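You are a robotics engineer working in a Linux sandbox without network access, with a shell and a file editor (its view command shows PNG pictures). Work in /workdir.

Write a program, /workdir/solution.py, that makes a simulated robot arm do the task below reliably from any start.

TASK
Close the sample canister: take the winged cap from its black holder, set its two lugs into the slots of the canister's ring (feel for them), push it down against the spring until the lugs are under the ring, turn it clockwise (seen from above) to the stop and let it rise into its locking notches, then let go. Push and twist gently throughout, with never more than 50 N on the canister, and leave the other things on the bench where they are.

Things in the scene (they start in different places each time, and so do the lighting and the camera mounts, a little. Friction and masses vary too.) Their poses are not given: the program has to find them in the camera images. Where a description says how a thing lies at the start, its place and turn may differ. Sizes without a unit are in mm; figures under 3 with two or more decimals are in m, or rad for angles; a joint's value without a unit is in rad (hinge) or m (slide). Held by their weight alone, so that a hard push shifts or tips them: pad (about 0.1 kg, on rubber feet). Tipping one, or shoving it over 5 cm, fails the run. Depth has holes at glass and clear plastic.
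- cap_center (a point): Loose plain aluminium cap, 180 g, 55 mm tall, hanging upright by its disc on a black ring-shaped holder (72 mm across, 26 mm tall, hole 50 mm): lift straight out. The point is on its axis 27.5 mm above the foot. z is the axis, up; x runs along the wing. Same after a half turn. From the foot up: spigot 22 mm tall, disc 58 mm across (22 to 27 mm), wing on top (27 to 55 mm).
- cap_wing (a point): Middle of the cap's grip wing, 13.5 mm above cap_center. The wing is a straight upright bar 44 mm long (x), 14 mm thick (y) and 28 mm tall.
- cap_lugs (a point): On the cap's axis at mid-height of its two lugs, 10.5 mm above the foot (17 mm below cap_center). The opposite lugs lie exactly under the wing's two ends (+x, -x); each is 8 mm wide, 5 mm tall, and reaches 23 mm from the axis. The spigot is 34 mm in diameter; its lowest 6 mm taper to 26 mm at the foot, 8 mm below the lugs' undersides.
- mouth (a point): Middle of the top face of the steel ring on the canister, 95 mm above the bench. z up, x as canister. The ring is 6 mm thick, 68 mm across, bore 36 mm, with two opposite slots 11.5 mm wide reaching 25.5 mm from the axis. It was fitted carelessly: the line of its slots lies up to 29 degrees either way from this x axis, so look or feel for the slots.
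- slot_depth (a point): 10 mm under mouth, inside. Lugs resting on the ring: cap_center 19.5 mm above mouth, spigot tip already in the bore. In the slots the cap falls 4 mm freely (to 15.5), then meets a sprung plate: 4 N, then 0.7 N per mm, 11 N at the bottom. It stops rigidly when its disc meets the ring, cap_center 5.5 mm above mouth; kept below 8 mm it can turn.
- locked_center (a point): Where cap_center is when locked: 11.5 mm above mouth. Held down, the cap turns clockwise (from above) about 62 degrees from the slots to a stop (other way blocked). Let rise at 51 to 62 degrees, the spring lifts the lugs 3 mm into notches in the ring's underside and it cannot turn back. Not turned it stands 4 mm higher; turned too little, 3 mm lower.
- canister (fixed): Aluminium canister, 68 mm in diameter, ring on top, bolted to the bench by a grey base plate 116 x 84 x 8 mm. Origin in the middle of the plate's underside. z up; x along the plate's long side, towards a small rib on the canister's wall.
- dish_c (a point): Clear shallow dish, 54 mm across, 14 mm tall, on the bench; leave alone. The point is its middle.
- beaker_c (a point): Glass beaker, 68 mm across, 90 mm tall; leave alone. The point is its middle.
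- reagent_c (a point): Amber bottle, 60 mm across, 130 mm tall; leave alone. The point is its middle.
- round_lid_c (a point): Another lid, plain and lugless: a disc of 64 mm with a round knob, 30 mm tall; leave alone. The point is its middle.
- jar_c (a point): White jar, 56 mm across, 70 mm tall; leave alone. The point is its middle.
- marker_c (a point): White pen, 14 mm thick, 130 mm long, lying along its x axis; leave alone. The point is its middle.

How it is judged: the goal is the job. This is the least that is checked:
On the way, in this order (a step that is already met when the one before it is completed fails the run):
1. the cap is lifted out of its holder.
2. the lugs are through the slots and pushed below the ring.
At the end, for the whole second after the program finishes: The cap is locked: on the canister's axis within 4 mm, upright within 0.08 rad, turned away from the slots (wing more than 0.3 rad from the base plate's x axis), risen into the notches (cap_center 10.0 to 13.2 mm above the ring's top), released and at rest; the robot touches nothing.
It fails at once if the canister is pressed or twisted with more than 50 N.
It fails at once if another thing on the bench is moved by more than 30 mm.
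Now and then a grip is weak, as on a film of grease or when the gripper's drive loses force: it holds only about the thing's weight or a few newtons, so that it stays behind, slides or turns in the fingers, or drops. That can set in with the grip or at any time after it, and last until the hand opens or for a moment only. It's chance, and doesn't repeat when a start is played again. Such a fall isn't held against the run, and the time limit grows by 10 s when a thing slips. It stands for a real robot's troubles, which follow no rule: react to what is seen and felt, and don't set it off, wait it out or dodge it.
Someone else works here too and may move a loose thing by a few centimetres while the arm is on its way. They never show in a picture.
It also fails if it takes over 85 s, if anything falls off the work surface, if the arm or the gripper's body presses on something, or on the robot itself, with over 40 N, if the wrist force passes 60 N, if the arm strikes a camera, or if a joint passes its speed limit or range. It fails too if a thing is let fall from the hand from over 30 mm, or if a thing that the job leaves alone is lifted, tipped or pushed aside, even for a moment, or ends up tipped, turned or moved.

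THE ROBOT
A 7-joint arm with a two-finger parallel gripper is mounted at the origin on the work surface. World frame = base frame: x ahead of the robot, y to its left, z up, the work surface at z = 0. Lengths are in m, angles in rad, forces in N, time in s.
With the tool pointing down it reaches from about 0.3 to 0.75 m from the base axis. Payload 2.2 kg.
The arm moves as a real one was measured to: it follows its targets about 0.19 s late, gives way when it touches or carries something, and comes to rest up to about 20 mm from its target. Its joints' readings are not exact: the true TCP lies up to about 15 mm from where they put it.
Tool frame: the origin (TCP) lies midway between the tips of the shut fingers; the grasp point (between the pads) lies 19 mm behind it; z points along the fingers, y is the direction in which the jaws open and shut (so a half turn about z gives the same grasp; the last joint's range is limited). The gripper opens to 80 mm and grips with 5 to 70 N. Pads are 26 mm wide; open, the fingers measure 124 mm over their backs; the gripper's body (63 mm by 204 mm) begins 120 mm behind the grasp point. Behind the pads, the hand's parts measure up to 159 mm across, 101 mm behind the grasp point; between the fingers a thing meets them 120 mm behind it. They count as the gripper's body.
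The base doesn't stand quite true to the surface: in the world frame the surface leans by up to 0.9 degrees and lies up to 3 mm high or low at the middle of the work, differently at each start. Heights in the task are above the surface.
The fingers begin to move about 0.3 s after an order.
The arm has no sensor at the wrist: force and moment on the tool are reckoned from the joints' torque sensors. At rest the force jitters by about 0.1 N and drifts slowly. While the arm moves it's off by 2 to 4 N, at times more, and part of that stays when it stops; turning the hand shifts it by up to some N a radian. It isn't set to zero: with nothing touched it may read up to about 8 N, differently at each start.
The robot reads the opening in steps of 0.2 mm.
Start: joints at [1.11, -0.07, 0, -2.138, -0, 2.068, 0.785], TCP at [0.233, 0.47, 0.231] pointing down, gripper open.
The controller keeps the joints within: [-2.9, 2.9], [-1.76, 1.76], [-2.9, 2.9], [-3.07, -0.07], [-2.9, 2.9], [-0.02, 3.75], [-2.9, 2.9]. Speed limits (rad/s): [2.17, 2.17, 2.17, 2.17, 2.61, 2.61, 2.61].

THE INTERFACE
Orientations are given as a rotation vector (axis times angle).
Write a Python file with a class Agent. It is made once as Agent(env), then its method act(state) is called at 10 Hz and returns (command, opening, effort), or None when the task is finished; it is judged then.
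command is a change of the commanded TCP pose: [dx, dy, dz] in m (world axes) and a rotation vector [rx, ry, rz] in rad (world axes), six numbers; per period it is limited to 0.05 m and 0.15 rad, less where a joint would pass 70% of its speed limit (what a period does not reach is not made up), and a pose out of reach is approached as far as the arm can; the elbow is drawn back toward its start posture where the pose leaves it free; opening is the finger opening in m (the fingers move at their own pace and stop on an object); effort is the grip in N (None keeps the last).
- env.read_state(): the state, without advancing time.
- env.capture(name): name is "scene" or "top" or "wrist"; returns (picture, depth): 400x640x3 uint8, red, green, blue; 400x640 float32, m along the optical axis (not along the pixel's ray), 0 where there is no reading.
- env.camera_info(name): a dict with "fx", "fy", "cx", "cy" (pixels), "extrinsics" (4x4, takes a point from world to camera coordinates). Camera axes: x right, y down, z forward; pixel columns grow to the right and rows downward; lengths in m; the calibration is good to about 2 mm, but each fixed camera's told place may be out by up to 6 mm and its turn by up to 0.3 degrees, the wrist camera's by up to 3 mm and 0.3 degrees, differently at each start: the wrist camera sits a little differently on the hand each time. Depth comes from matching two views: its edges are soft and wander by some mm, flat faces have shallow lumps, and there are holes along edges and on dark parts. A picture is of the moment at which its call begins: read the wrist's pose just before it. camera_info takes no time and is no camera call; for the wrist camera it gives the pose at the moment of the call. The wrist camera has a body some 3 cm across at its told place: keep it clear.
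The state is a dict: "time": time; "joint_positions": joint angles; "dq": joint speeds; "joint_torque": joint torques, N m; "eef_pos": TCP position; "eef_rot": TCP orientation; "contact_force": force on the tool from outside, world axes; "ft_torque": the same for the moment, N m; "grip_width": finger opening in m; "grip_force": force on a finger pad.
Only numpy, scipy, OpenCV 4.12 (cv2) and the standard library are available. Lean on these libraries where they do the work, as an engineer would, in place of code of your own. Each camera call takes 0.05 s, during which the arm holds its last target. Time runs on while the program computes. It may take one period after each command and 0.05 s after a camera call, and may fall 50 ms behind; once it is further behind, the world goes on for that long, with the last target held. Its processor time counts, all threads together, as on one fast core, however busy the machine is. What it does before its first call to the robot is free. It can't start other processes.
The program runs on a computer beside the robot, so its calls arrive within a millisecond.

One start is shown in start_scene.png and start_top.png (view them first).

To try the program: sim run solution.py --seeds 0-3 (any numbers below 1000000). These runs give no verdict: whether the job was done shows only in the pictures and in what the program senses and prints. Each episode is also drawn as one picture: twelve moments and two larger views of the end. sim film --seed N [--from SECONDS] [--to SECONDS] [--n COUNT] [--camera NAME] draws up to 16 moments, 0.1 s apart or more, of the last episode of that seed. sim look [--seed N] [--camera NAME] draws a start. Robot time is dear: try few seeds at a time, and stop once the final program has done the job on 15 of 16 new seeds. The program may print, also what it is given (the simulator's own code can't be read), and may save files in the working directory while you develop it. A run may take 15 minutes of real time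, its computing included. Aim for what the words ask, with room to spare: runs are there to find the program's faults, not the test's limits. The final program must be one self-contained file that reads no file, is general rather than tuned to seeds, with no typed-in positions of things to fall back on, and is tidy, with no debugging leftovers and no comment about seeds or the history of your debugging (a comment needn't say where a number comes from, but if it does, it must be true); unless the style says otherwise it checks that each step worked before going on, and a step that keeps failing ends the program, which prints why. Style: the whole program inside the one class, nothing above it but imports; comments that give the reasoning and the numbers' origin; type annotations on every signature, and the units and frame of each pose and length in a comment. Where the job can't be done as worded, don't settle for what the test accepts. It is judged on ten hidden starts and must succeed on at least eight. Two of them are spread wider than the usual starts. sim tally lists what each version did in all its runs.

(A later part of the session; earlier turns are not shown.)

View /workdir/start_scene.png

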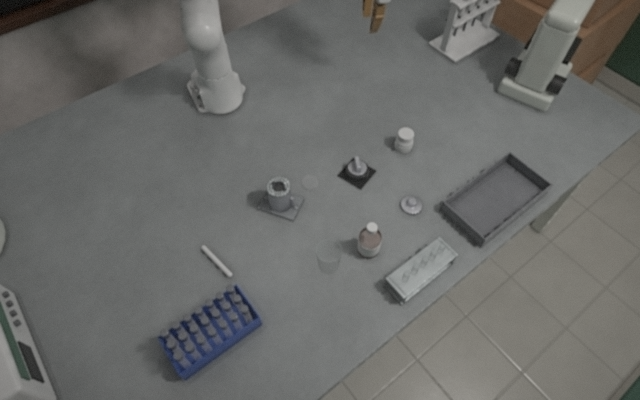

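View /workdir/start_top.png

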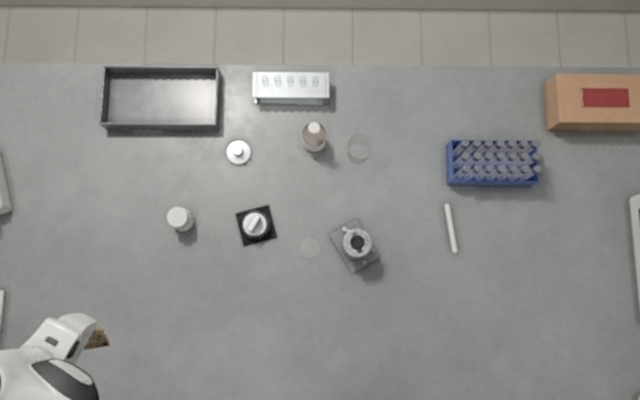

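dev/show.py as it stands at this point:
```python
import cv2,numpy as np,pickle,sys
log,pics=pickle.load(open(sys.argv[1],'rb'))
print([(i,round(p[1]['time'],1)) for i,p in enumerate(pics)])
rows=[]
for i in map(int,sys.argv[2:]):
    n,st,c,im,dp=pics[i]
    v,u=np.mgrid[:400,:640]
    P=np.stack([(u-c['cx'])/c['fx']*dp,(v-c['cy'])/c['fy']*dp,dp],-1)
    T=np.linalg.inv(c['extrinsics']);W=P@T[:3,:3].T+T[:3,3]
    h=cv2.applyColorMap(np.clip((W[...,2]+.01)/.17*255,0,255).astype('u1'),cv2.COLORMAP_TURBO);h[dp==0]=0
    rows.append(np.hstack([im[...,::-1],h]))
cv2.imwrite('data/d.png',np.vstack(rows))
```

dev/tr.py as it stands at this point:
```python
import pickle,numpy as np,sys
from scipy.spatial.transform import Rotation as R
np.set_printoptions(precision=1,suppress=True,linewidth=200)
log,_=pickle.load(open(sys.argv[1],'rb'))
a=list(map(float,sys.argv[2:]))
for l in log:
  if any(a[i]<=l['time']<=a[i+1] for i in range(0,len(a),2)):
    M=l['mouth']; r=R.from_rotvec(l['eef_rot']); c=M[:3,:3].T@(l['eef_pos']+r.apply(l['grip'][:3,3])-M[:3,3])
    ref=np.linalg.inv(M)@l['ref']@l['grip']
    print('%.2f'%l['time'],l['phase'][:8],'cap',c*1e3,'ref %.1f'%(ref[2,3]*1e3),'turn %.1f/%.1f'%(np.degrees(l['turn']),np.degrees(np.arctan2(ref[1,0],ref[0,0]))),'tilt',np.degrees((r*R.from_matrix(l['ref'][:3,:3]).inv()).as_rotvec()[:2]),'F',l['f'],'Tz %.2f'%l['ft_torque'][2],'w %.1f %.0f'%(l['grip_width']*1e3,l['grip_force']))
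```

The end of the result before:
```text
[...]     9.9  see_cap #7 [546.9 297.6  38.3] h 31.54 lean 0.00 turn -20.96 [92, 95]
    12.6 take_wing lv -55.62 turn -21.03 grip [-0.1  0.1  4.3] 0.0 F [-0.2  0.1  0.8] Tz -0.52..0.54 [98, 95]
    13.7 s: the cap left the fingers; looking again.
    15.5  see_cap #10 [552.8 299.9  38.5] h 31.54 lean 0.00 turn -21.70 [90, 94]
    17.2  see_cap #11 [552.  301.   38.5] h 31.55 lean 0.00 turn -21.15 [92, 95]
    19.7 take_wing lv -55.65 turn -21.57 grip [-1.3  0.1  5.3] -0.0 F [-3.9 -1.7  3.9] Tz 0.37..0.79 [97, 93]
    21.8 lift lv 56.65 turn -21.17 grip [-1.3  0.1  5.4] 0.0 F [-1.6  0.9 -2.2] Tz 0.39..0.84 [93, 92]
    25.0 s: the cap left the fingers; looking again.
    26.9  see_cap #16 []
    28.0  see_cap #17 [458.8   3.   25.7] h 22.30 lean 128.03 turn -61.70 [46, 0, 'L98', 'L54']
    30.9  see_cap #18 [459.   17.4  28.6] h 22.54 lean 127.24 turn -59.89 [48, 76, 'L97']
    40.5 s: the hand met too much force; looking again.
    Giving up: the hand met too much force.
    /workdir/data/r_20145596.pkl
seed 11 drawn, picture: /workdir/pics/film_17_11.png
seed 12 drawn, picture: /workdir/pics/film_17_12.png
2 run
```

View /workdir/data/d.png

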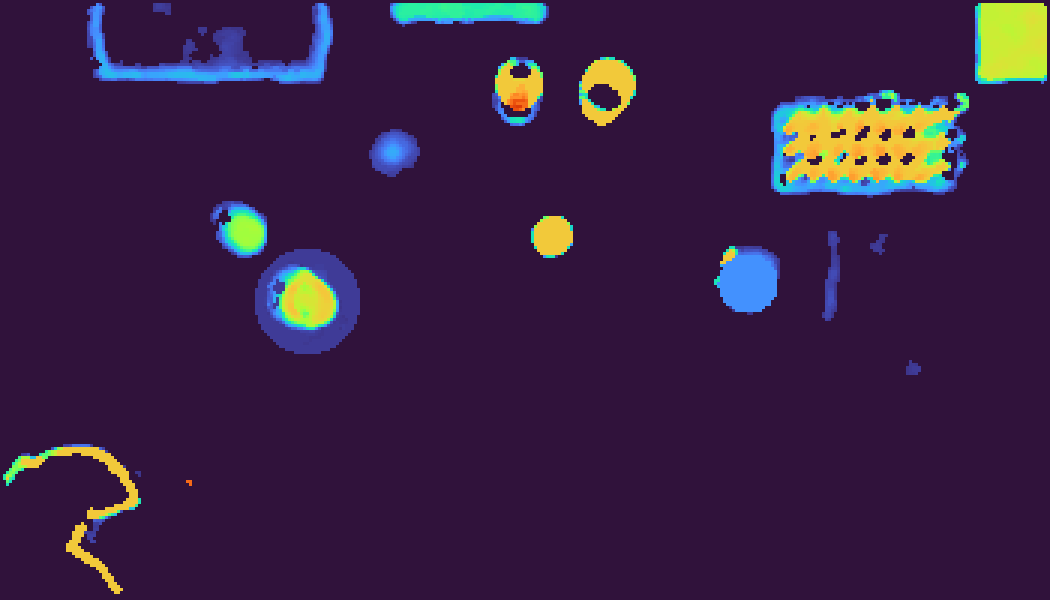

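```bash
cd /workdir; python3 dev/show.py data/r_20143493.pkl 13 14 15 16; cp data/d.png data/e.png; sim film --seed 12 --from 32 --to 43 --n 12 --camera scene; python3 dev/tr.py data/r_20145596.pkl 38 43.7;  python3 -c "
import pickle,numpy as np
np.set_printoptions(precision=2,suppress=True,linewidth=200)
log,_=pickle.load(open('data/r_20145596.pkl','rb'))
for l in log[::3]:
    if l['time']>33: print(round(l['time'],1),l['joint_positions'],l['eef_pos'],l['ref'][:3,3],l['ref'][:3,2])
"
```

View /workdir/data/e.png

View /workdir/pics/part_4_12.png

```text
[(0, 0.0), (1, 0.1), (2, 2.0), (3, 4.3), (4, 4.5), (5, 4.7), (6, 7.8), (7, 11.6), (8, 13.2), (9, 14.1), (10, 15.2), (11, 16.1), (12, 18.8), (13, 23.8), (14, 24.9), (15, 28.1), (16, 31.2), (17, 32.4), (18, 33.9), (19, 35.6), (20, 37.0)]
picture: /workdir/pics/part_4_12.png
38.04 stand_up cap [-80.9 163.   39. ] ref 48.7 turn -49.0/-37.2 tilt [  3.7 -18.8] F [ 0.3  0.1 -0.7] Tz -0.31 w 51.0 20
38.14 stand_up cap [-83.5 160.8  30.9] ref 48.8 turn -47.9/-34.9 tilt [  4.9 -20.6] F [ 0.3  0.5 -0.4] Tz -0.37 w 51.0 20
38.24 stand_up cap [-87.  158.3  22. ] ref 48.8 turn -46.7/-32.6 tilt [  5.7 -22.5] F [-0.2 -0.5  0.8] Tz -0.29 w 51.0 20
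38.34 stand_up cap [-91.5 156.8  12.9] ref 48.8 turn -45.2/-30.3 tilt [  6.5 -24.3] F [-0.8  0.7  1.2] Tz -0.21 w 51.0 20
38.44 stand_up cap [-96.9 156.2   3. ] ref 48.7 turn -43.3/-28.1 tilt [  7.3 -26. ] F [-1.3  0.4  2. ] Tz -0.11 w 51.0 20
38.54 stand_up cap [-103.1  155.7   -8.4] ref 48.7 turn -41.1/-26.0 tilt [  8.1 -27.4] F [ 0.5 -0.1 -0.5] Tz -0.41 w 51.0 20
38.64 stand_up cap [-111.7  155.6  -20.6] ref 48.6 turn -38.9/-24.0 tilt [  9.2 -28.3] F [ 0.   0.9 -0.6] Tz -0.33 w 51.0 20
38.74 stand_up cap [-119.9  154.4  -32.3] ref 48.5 turn -36.6/-22.2 tilt [ 10.5 -29. ] F [-0.6  0.9  0.4] Tz -0.23 w 51.0 20
38.84 stand_up cap [-124.7  150.2  -42.9] ref 48.3 turn -34.3/-20.4 tilt [ 11.6 -29.5] F [-0.4  0.4  1.9] Tz -0.26 w 51.0 20
38.94 stand_up cap [-126.7  142.5  -53.3] ref 48.2 turn -32.2/-18.8 tilt [ 12.5 -30. ] F [-1.1 -0.4  1. ] Tz -0.12 w 51.0 20
39.04 stand_up cap [-128.2  133.3  -63.4] ref 48.1 turn -30.2/-17.4 tilt [ 13.3 -30.2] F [-0.4 -0.3  1.8] Tz -0.25 w 51.0 20
39.14 stand_up cap [-131.7  125.5  -69.3] ref 48.0 turn -28.0/-16.3 tilt [ 13.9 -30. ] F [-0.   1.2 12.6] Tz -0.54 w 51.0 20
39.24 stand_up cap [-132.2  124.9  -69.3] ref 47.9 turn -26.0/-15.3 tilt [ 14.4 -30.7] F [ 1.2  0.4 11.9] Tz -0.33 w 51.0 20
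39.34 stand_up cap [-132.8  124.3  -69.6] ref 47.8 turn -24.4/-14.6 tilt [ 14.8 -31.3] F [ 1.9  0.3 13.6] Tz -0.41 w 51.2 20
39.44 stand_up cap [-133.8  122.   -70.9] ref 47.8 turn -23.1/-14.1 tilt [ 14.9 -31.6] F [ 2.   0.5 13.1] Tz -0.48 w 51.2 20
39.54 stand_up cap [-135.3  118.   -73.3] ref 47.7 turn -22.0/-14.0 tilt [ 14.8 -31.3] F [ 3.7  3.  17.7] Tz -0.34 w 51.4 20
39.64 stand_up cap [-135.2  118.4  -73.4] ref 47.7 turn -21.3/-14.0 tilt [ 14.6 -31.3] F [ 2.7  1.9 16.8] Tz -0.49 w 51.4 20
39.74 stand_up cap [-135.2  118.6  -73.4] ref 47.7 turn -20.7/-14.0 tilt [ 14.4 -31.3] F [ 3.2  2.2 17.6] Tz -0.52 w 51.4 20
39.84 stand_up cap [-135.2  118.7  -73.4] ref 46.6 turn -20.2/-14.0 tilt [ 14.3 -31.3] F [ 3.   2.2 17.9] Tz -0.42 w 51.4 20
39.94 stand_up cap [-135.2  118.7  -73.4] ref 43.4 turn -19.8/-14.0 tilt [ 14.3 -31.3] F [ 3.2  2.4 18.3] Tz -0.48 w 51.4 20
40.04 stand_up cap [-135.1  118.6  -73.5] ref 38.3 turn -19.5/-14.0 tilt [ 14.2 -31.3] F [ 3.1  2.7 18.7] Tz -0.43 w 51.4 20
40.14 stand_up cap [-135.   118.7  -73.7] ref 31.8 turn -19.2/-14.0 tilt [ 14.1 -31.4] F [ 2.3  3.  20.5] Tz -0.42 w 51.4 20
40.24 stand_up cap [-134.8  118.5  -74.2] ref 24.1 turn -18.8/-14.0 tilt [ 13.8 -31.4] F [ 1.1  3.4 23.1] Tz -0.31 w 51.4 20
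40.34 stand_up cap [-134.2  117.9  -75.5] ref 15.4 turn -18.4/-14.0 tilt [ 13.3 -31.3] F [-0.   2.3 24.7] Tz -0.11 w 51.2 20
40.44 stand_up cap [-132.8  116.3  -78.4] ref 6.2 turn -17.7/-14.0 tilt [ 12.7 -31.2] F [ 0.   1.2 26.2] Tz -0.02 w 50.7 20
40.54 stand_up cap [-131.1  115.9  -82.8] ref 9.2 turn -17.3/-14.0 tilt [ 12.3 -31.2] F [-2.3  0.9 35.2] Tz -0.08 w 50.2 20
40.64 stand_up cap [-130.1  116.1  -86.8] ref 12.2 turn -17.1/-14.0 tilt [ 11.9 -31.4] F [-5.1  2.1 44.3] Tz 0.03 w 50.1 24
40.74 stand_up cap [-130.   116.3  -87.5] ref 15.2 turn -16.9/-14.0 tilt [ 11.7 -31.6] F [-4.6  0.8 44.4] Tz -0.09 w 50.1 25
40.84 stand_up cap [-130.   116.3  -87.4] ref 18.2 turn -16.9/-14.0 tilt [ 11.7 -31.6] F [-4.9  1.5 43.2] Tz -0.12 w 50.1 25
40.94 stand_up cap [-129.9  116.3  -87.4] ref 21.2 turn -16.9/-14.0 tilt [ 11.7 -31.6] F [-5.1  2.1 41.3] Tz -0.09 w 50.1 25
41.04 stand_up cap [-130.   116.3  -87.2] ref 24.2 turn -17.0/-14.0 tilt [ 11.7 -31.6] F [-3.7  0.8 38.3] Tz -0.05 w 50.1 24
41.14 stand_up cap [-130.2  116.3  -87. ] ref 27.2 turn -17.1/-14.0 tilt [ 11.7 -31.6] F [-2.1 -0.1 34.9] Tz 0.06 w 50.1 24
41.24 stand_up cap [-130.4  116.1  -86.8] ref 30.2 turn -17.2/-14.0 tilt [ 11.7 -31.6] F [ 1.   0.4 31.2] Tz 0.14 w 50.1 24
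41.34 stand_up cap [-130.6  115.9  -86.5] ref 33.2 turn -17.2/-14.0 tilt [ 11.8 -31.6] F [ 3.4  0.6 27.7] Tz 0.06 w 50.1 23
41.44 stand_up cap [-130.6  115.8  -86.4] ref 36.2 turn -17.2/-14.0 tilt [ 11.8 -31.4] F [ 4.4  0.8 24.9] Tz 0.10 w 50.1 23
41.54 stand_up cap [-130.7  115.6  -86.3] ref 36.2 turn -17.2/-14.0 tilt [ 12.  -31.3] F [ 4.8  0.8 22.2] Tz 0.25 w 50.1 22
41.64 stand_up cap [-130.7  115.4  -86.1] ref 36.2 turn -17.2/-14.0 tilt [ 12.1 -31.1] F [ 5.4  1.  19.9] Tz 0.31 w 49.9 22
41.74 stand_up cap [-130.7  115.3  -86. ] ref 36.2 turn -17.2/-14.0 tilt [ 12.2 -31. ] F [ 5.5  1.1 19.2] Tz 0.33 w 50.1 22
41.84 stand_up cap [-130.7  115.2  -86. ] ref 36.2 turn -17.2/-14.0 tilt [ 12.2 -31. ] F [ 5.5  0.9 18.8] Tz 0.37 w 49.9 22
41.94 stand_up cap [-130.9  114.6  -86.3] ref 36.2 turn -17.3/-14.0 tilt [ 12.2 -31. ] F [ 5.1 -1.4 11.2] Tz -0.06 w 56.2 5
42.04 stand_up cap [-128.8  112.2  -86.9] ref 34.8 turn -17.7/-14.0 tilt [ 11.7 -30.3] F [ 7.9 -2.9 15.2] Tz 0.27 w 65.6 7
42.14 stand_up cap [-124.9  111.   -86.4] ref 30.8 turn -18.2/-14.1 tilt [ 10.7 -28.6] F [ 5.6 -1.8 16.5] Tz 0.44 w 73.3 8
42.24 stand_up cap [-124.4  110.7  -86.4] ref 24.8 turn -18.2/-14.3 tilt [  9.4 -25.6] F [ 6.1 -1.7 17.1] Tz 0.43 w 74.7 8
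42.34 stand_up cap [-123.6  111.   -87.1] ref 17.4 turn -17.9/-14.5 tilt [  8.1 -22.3] F [ 3.9  0.9 25. ] Tz 0.24 w 74.9 11
42.44 stand_up cap [-122.8  111.3  -88.3] ref 17.4 turn -18.1/-14.5 tilt [  8.2 -23.9] F [-0.5  3.7 37.3] Tz 0.22 w 74.9 17
33.0 [ 0.74  0.26 -0.63 -2.94 -0.03  3.73  1.06] [0.47 0.02 0.03] [0.47 0.02 0.02] [ 0.56 -0.04 -0.83]
33.3 [ 0.72  0.26 -0.62 -2.94 -0.03  3.73  1.06] [0.47 0.02 0.03] [0.47 0.02 0.02] [ 0.56 -0.04 -0.83]
33.6 [ 0.72  0.26 -0.61 -2.94 -0.02  3.73  1.05] [0.47 0.02 0.03] [0.47 0.02 0.02] [ 0.56 -0.04 -0.83]
33.9 [ 0.72  0.26 -0.61 -2.94 -0.02  3.73  1.05] [0.47 0.02 0.03] [0.47 0.02 0.02] [ 0.56 -0.04 -0.83]
34.2 [ 0.72  0.26 -0.61 -2.94 -0.02  3.73  1.05] [0.47 0.02 0.03] [0.47 0.02 0.02] [ 0.56 -0.04 -0.83]
34.5 [ 0.72  0.26 -0.61 -2.94 -0.02  3.73  1.05] [0.47 0.02 0.03] [0.47 0.02 0.02] [ 0.56 -0.04 -0.83]
34.8 [ 0.72  0.26 -0.61 -2.94 -0.02  3.73  1.05] [0.47 0.02 0.03] [0.47 0.02 0.02] [ 0.56 -0.04 -0.83]
35.1 [ 0.71  0.26 -0.61 -2.94 -0.02  3.73  1.05] [0.47 0.02 0.03] [0.47 0.02 0.02] [ 0.56 -0.04 -0.83]
35.4 [ 0.71  0.26 -0.61 -2.94 -0.02  3.73  1.04] [0.47 0.02 0.03] [0.47 0.02 0.05] [ 0.56 -0.04 -0.83]
35.7 [ 0.78  0.21 -0.63 -2.94  0.15  3.69  0.9 ] [0.48 0.   0.04] [0.47 0.02 0.09] [ 0.55 -0.04 -0.83]
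36.0 [ 0.9   0.01 -0.62 -2.93  0.65  3.58  0.46] [ 0.48 -0.    0.08] [0.47 0.02 0.13] [ 0.55 -0.04 -0.83]
36.3 [ 0.83 -0.11 -0.45 -2.85  1.2   3.51 -0.04] [0.47 0.   0.11] [0.47 0.02 0.14] [ 0.55 -0.05 -0.83]
36.6 [ 0.72 -0.15 -0.33 -2.77  1.49  3.47 -0.33] [0.47 0.01 0.13] [0.47 0.02 0.14] [ 0.55 -0.04 -0.84]
36.9 [ 0.69 -0.15 -0.3  -2.71  1.76  3.45 -0.61] [0.46 0.01 0.13] [0.47 0.02 0.14] [ 0.5  -0.02 -0.86]
37.2 [ 0.9  -0.15 -0.61 -2.57  2.17  3.45 -1.15] [0.47 0.01 0.13] [0.47 0.02 0.14] [ 0.41  0.01 -0.91]
37.5 [ 1.29 -0.15 -1.07 -2.43  2.48  3.51 -1.59] [0.47 0.01 0.13] [0.46 0.02 0.14] [ 0.27  0.03 -0.96]
37.8 [ 1.72 -0.18 -1.52 -2.3   2.64  3.66 -1.86] [0.47 0.02 0.14] [0.46 0.03 0.14] [ 0.11  0.02 -0.99]
38.1 [ 2.13 -0.19 -1.98 -2.22  2.82  3.71 -2.12] [0.46 0.02 0.12] [0.46 0.03 0.14] [-0.06 -0.03 -1.  ]
38.4 [ 2.57 -0.2  -2.43 -2.21  2.87  3.71 -2.24] [0.45 0.03 0.1 ] [0.45 0.03 0.14] [-0.21 -0.11 -0.97]
38.7 [ 2.88 -0.27 -2.69 -2.2   2.86  3.71 -2.29] [0.43 0.04 0.06] [0.45 0.04 0.14] [-0.32 -0.21 -0.92]
39.0 [ 2.9  -0.35 -2.69 -2.21  2.75  3.72 -2.29] [0.41 0.03 0.03] [0.45 0.04 0.14] [-0.39 -0.3  -0.87]
39.3 [ 2.9  -0.37 -2.64 -2.23  2.63  3.74 -2.25] [0.4  0.02 0.02] [0.45 0.04 0.14] [-0.42 -0.36 -0.83]
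39.6 [ 2.9  -0.38 -2.62 -2.26  2.56  3.74 -2.21] [0.39 0.02 0.02] [0.45 0.04 0.14] [-0.43 -0.37 -0.83]
39.9 [ 2.9  -0.38 -2.6  -2.27  2.52  3.74 -2.19] [0.39 0.02 0.02] [0.45 0.04 0.13] [-0.43 -0.37 -0.83]
40.2 [ 2.9  -0.38 -2.58 -2.28  2.48  3.75 -2.15] [0.39 0.02 0.02] [0.45 0.04 0.11] [-0.43 -0.37 -0.83]
40.5 [ 2.9  -0.41 -2.55 -2.29  2.37  3.76 -2.05] [0.4  0.01 0.01] [0.45 0.04 0.1 ] [-0.43 -0.37 -0.83]
40.8 [ 2.9  -0.43 -2.54 -2.3   2.31  3.76 -1.99] [0.4  0.01 0.  ] [0.45 0.04 0.11] [-0.43 -0.37 -0.83]
41.1 [ 2.9  -0.43 -2.54 -2.3   2.32  3.76 -1.99] [0.4  0.01 0.  ] [0.45 0.04 0.11] [-0.43 -0.37 -0.83]
41.4 [ 2.9  -0.42 -2.54 -2.3   2.33  3.76 -2.01] [0.4  0.01 0.  ] [0.45 0.04 0.12] [-0.43 -0.37 -0.83]
41.7 [ 2.9  -0.42 -2.55 -2.29  2.36  3.76 -2.04] [0.4  0.01 0.  ] [0.45 0.04 0.12] [-0.43 -0.37 -0.83]
42.0 [ 2.9  -0.43 -2.56 -2.29  2.36  3.76 -2.05] [0.4  0.01 0.  ] [0.45 0.04 0.12] [-0.42 -0.37 -0.83]
42.3 [ 2.9  -0.42 -2.57 -2.29  2.36  3.75 -2.04] [0.4 0.  0. ] [0.43 0.04 0.1 ] [-0.29 -0.31 -0.91]
```

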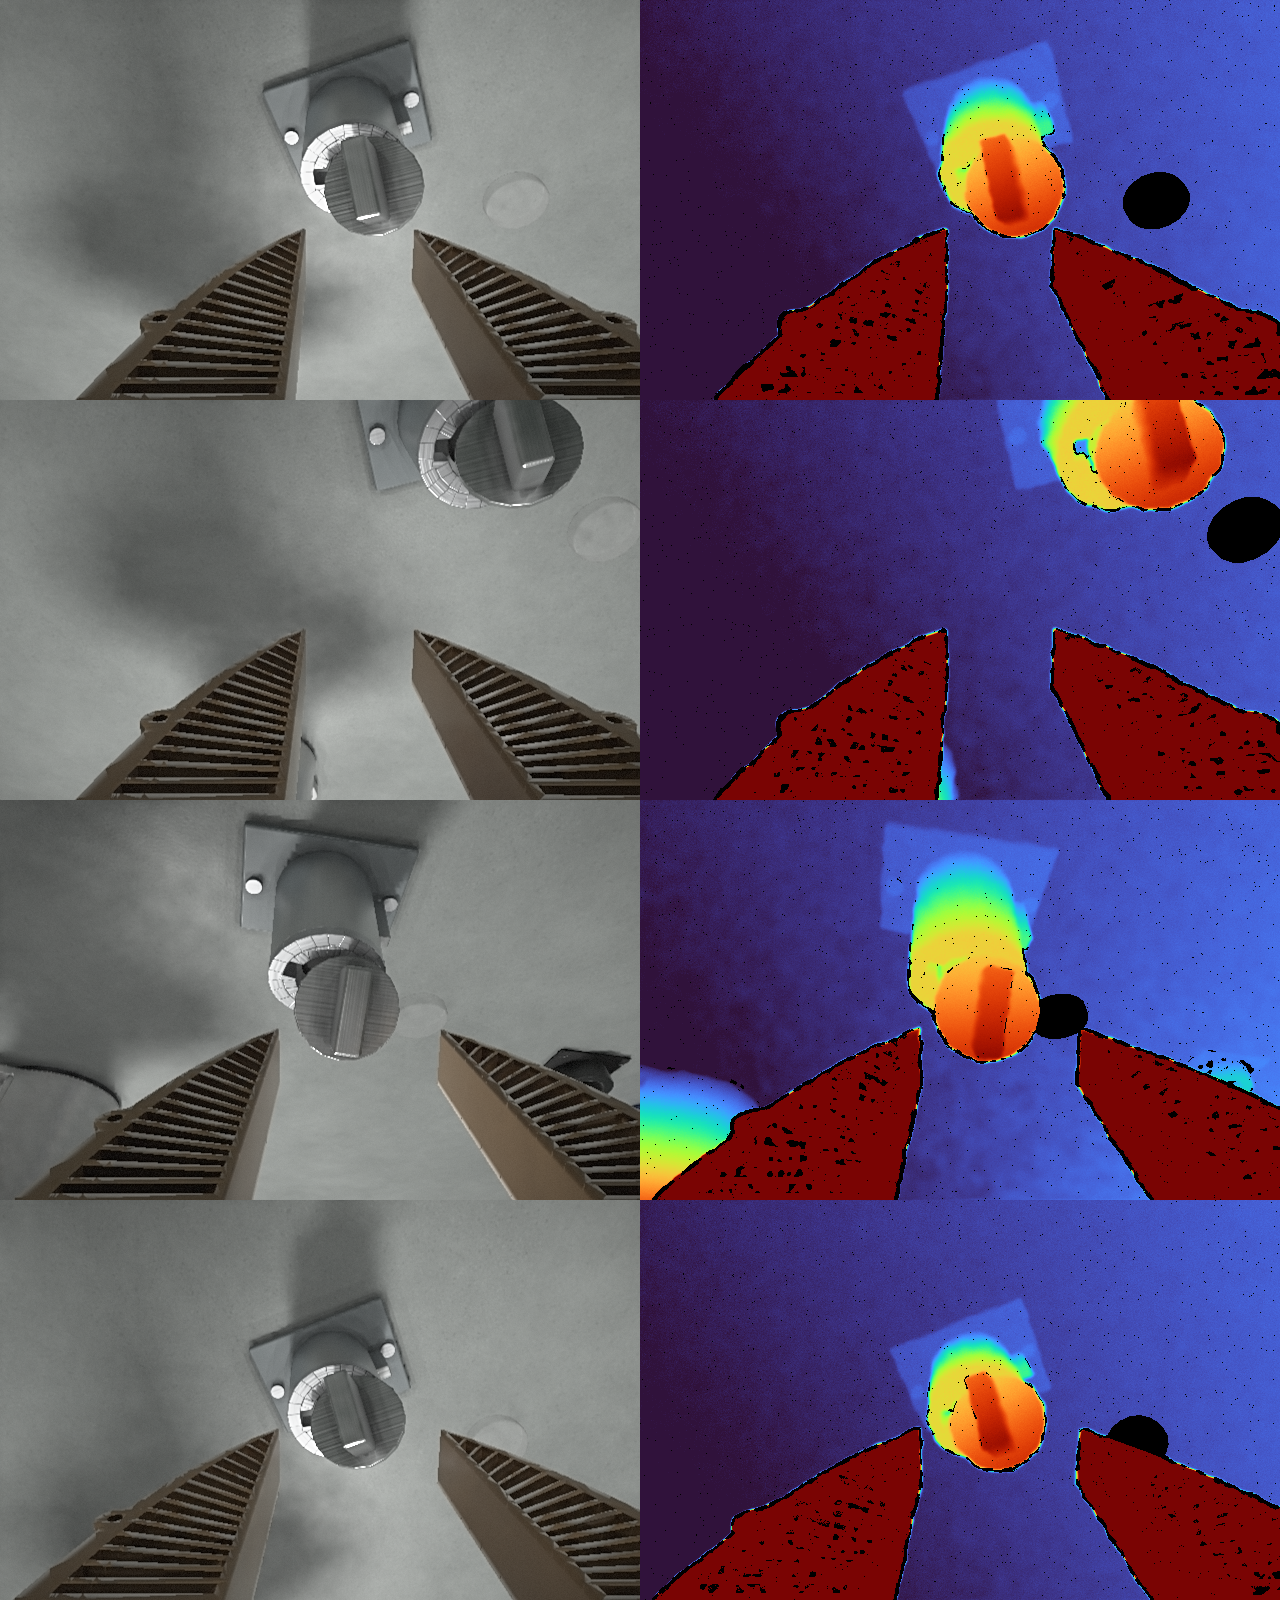

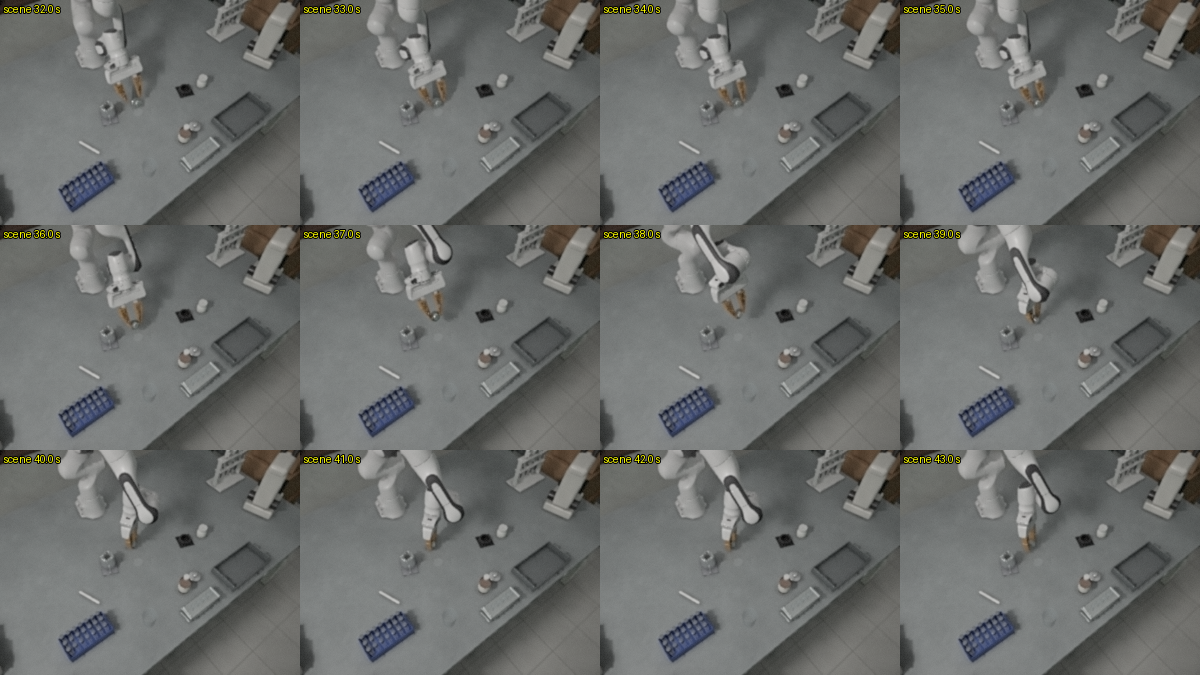

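```bash
cd /workdir; python3 - <<'E'
import pickle,glob,numpy as np
from scipy.spatial.transform import Rotation as R
X=[];Y=[]
for f in glob.glob('data/r_*.pkl'):
    log,_=pickle.load(open(f,'rb'))
    for l in log[::3]:
        q=l['joint_positions']
        if abs(q[4])>.25 or abs(q[2])>.7: continue
        z=R.from_rotvec(l['eef_rot']).as_matrix()[:,2]; p=l['eef_pos']; w=p-.3*z; u=w[:2]/np.linalg.norm(w[:2])
        X.append([1,np.linalg.norm(w[:2]),w[2],z[:2]@u]);Y.append(np.pi-q[5])
X=np.array(X);Y=np.array(Y);k=np.linalg.lstsq(X,Y,rcond=None)[0];print(k,np.abs(X@k-Y).max(),X.min(0),X.max(0),Y.min())
E
```

```text
[-0.65533674  0.8388225   2.44301597 -1.42045704] 0.1991373192938516 [ 1.          0.28787455  0.2766229  -0.38485117] [1.         0.6544289  0.52948934 0.55425312] -0.5843074154053443
```

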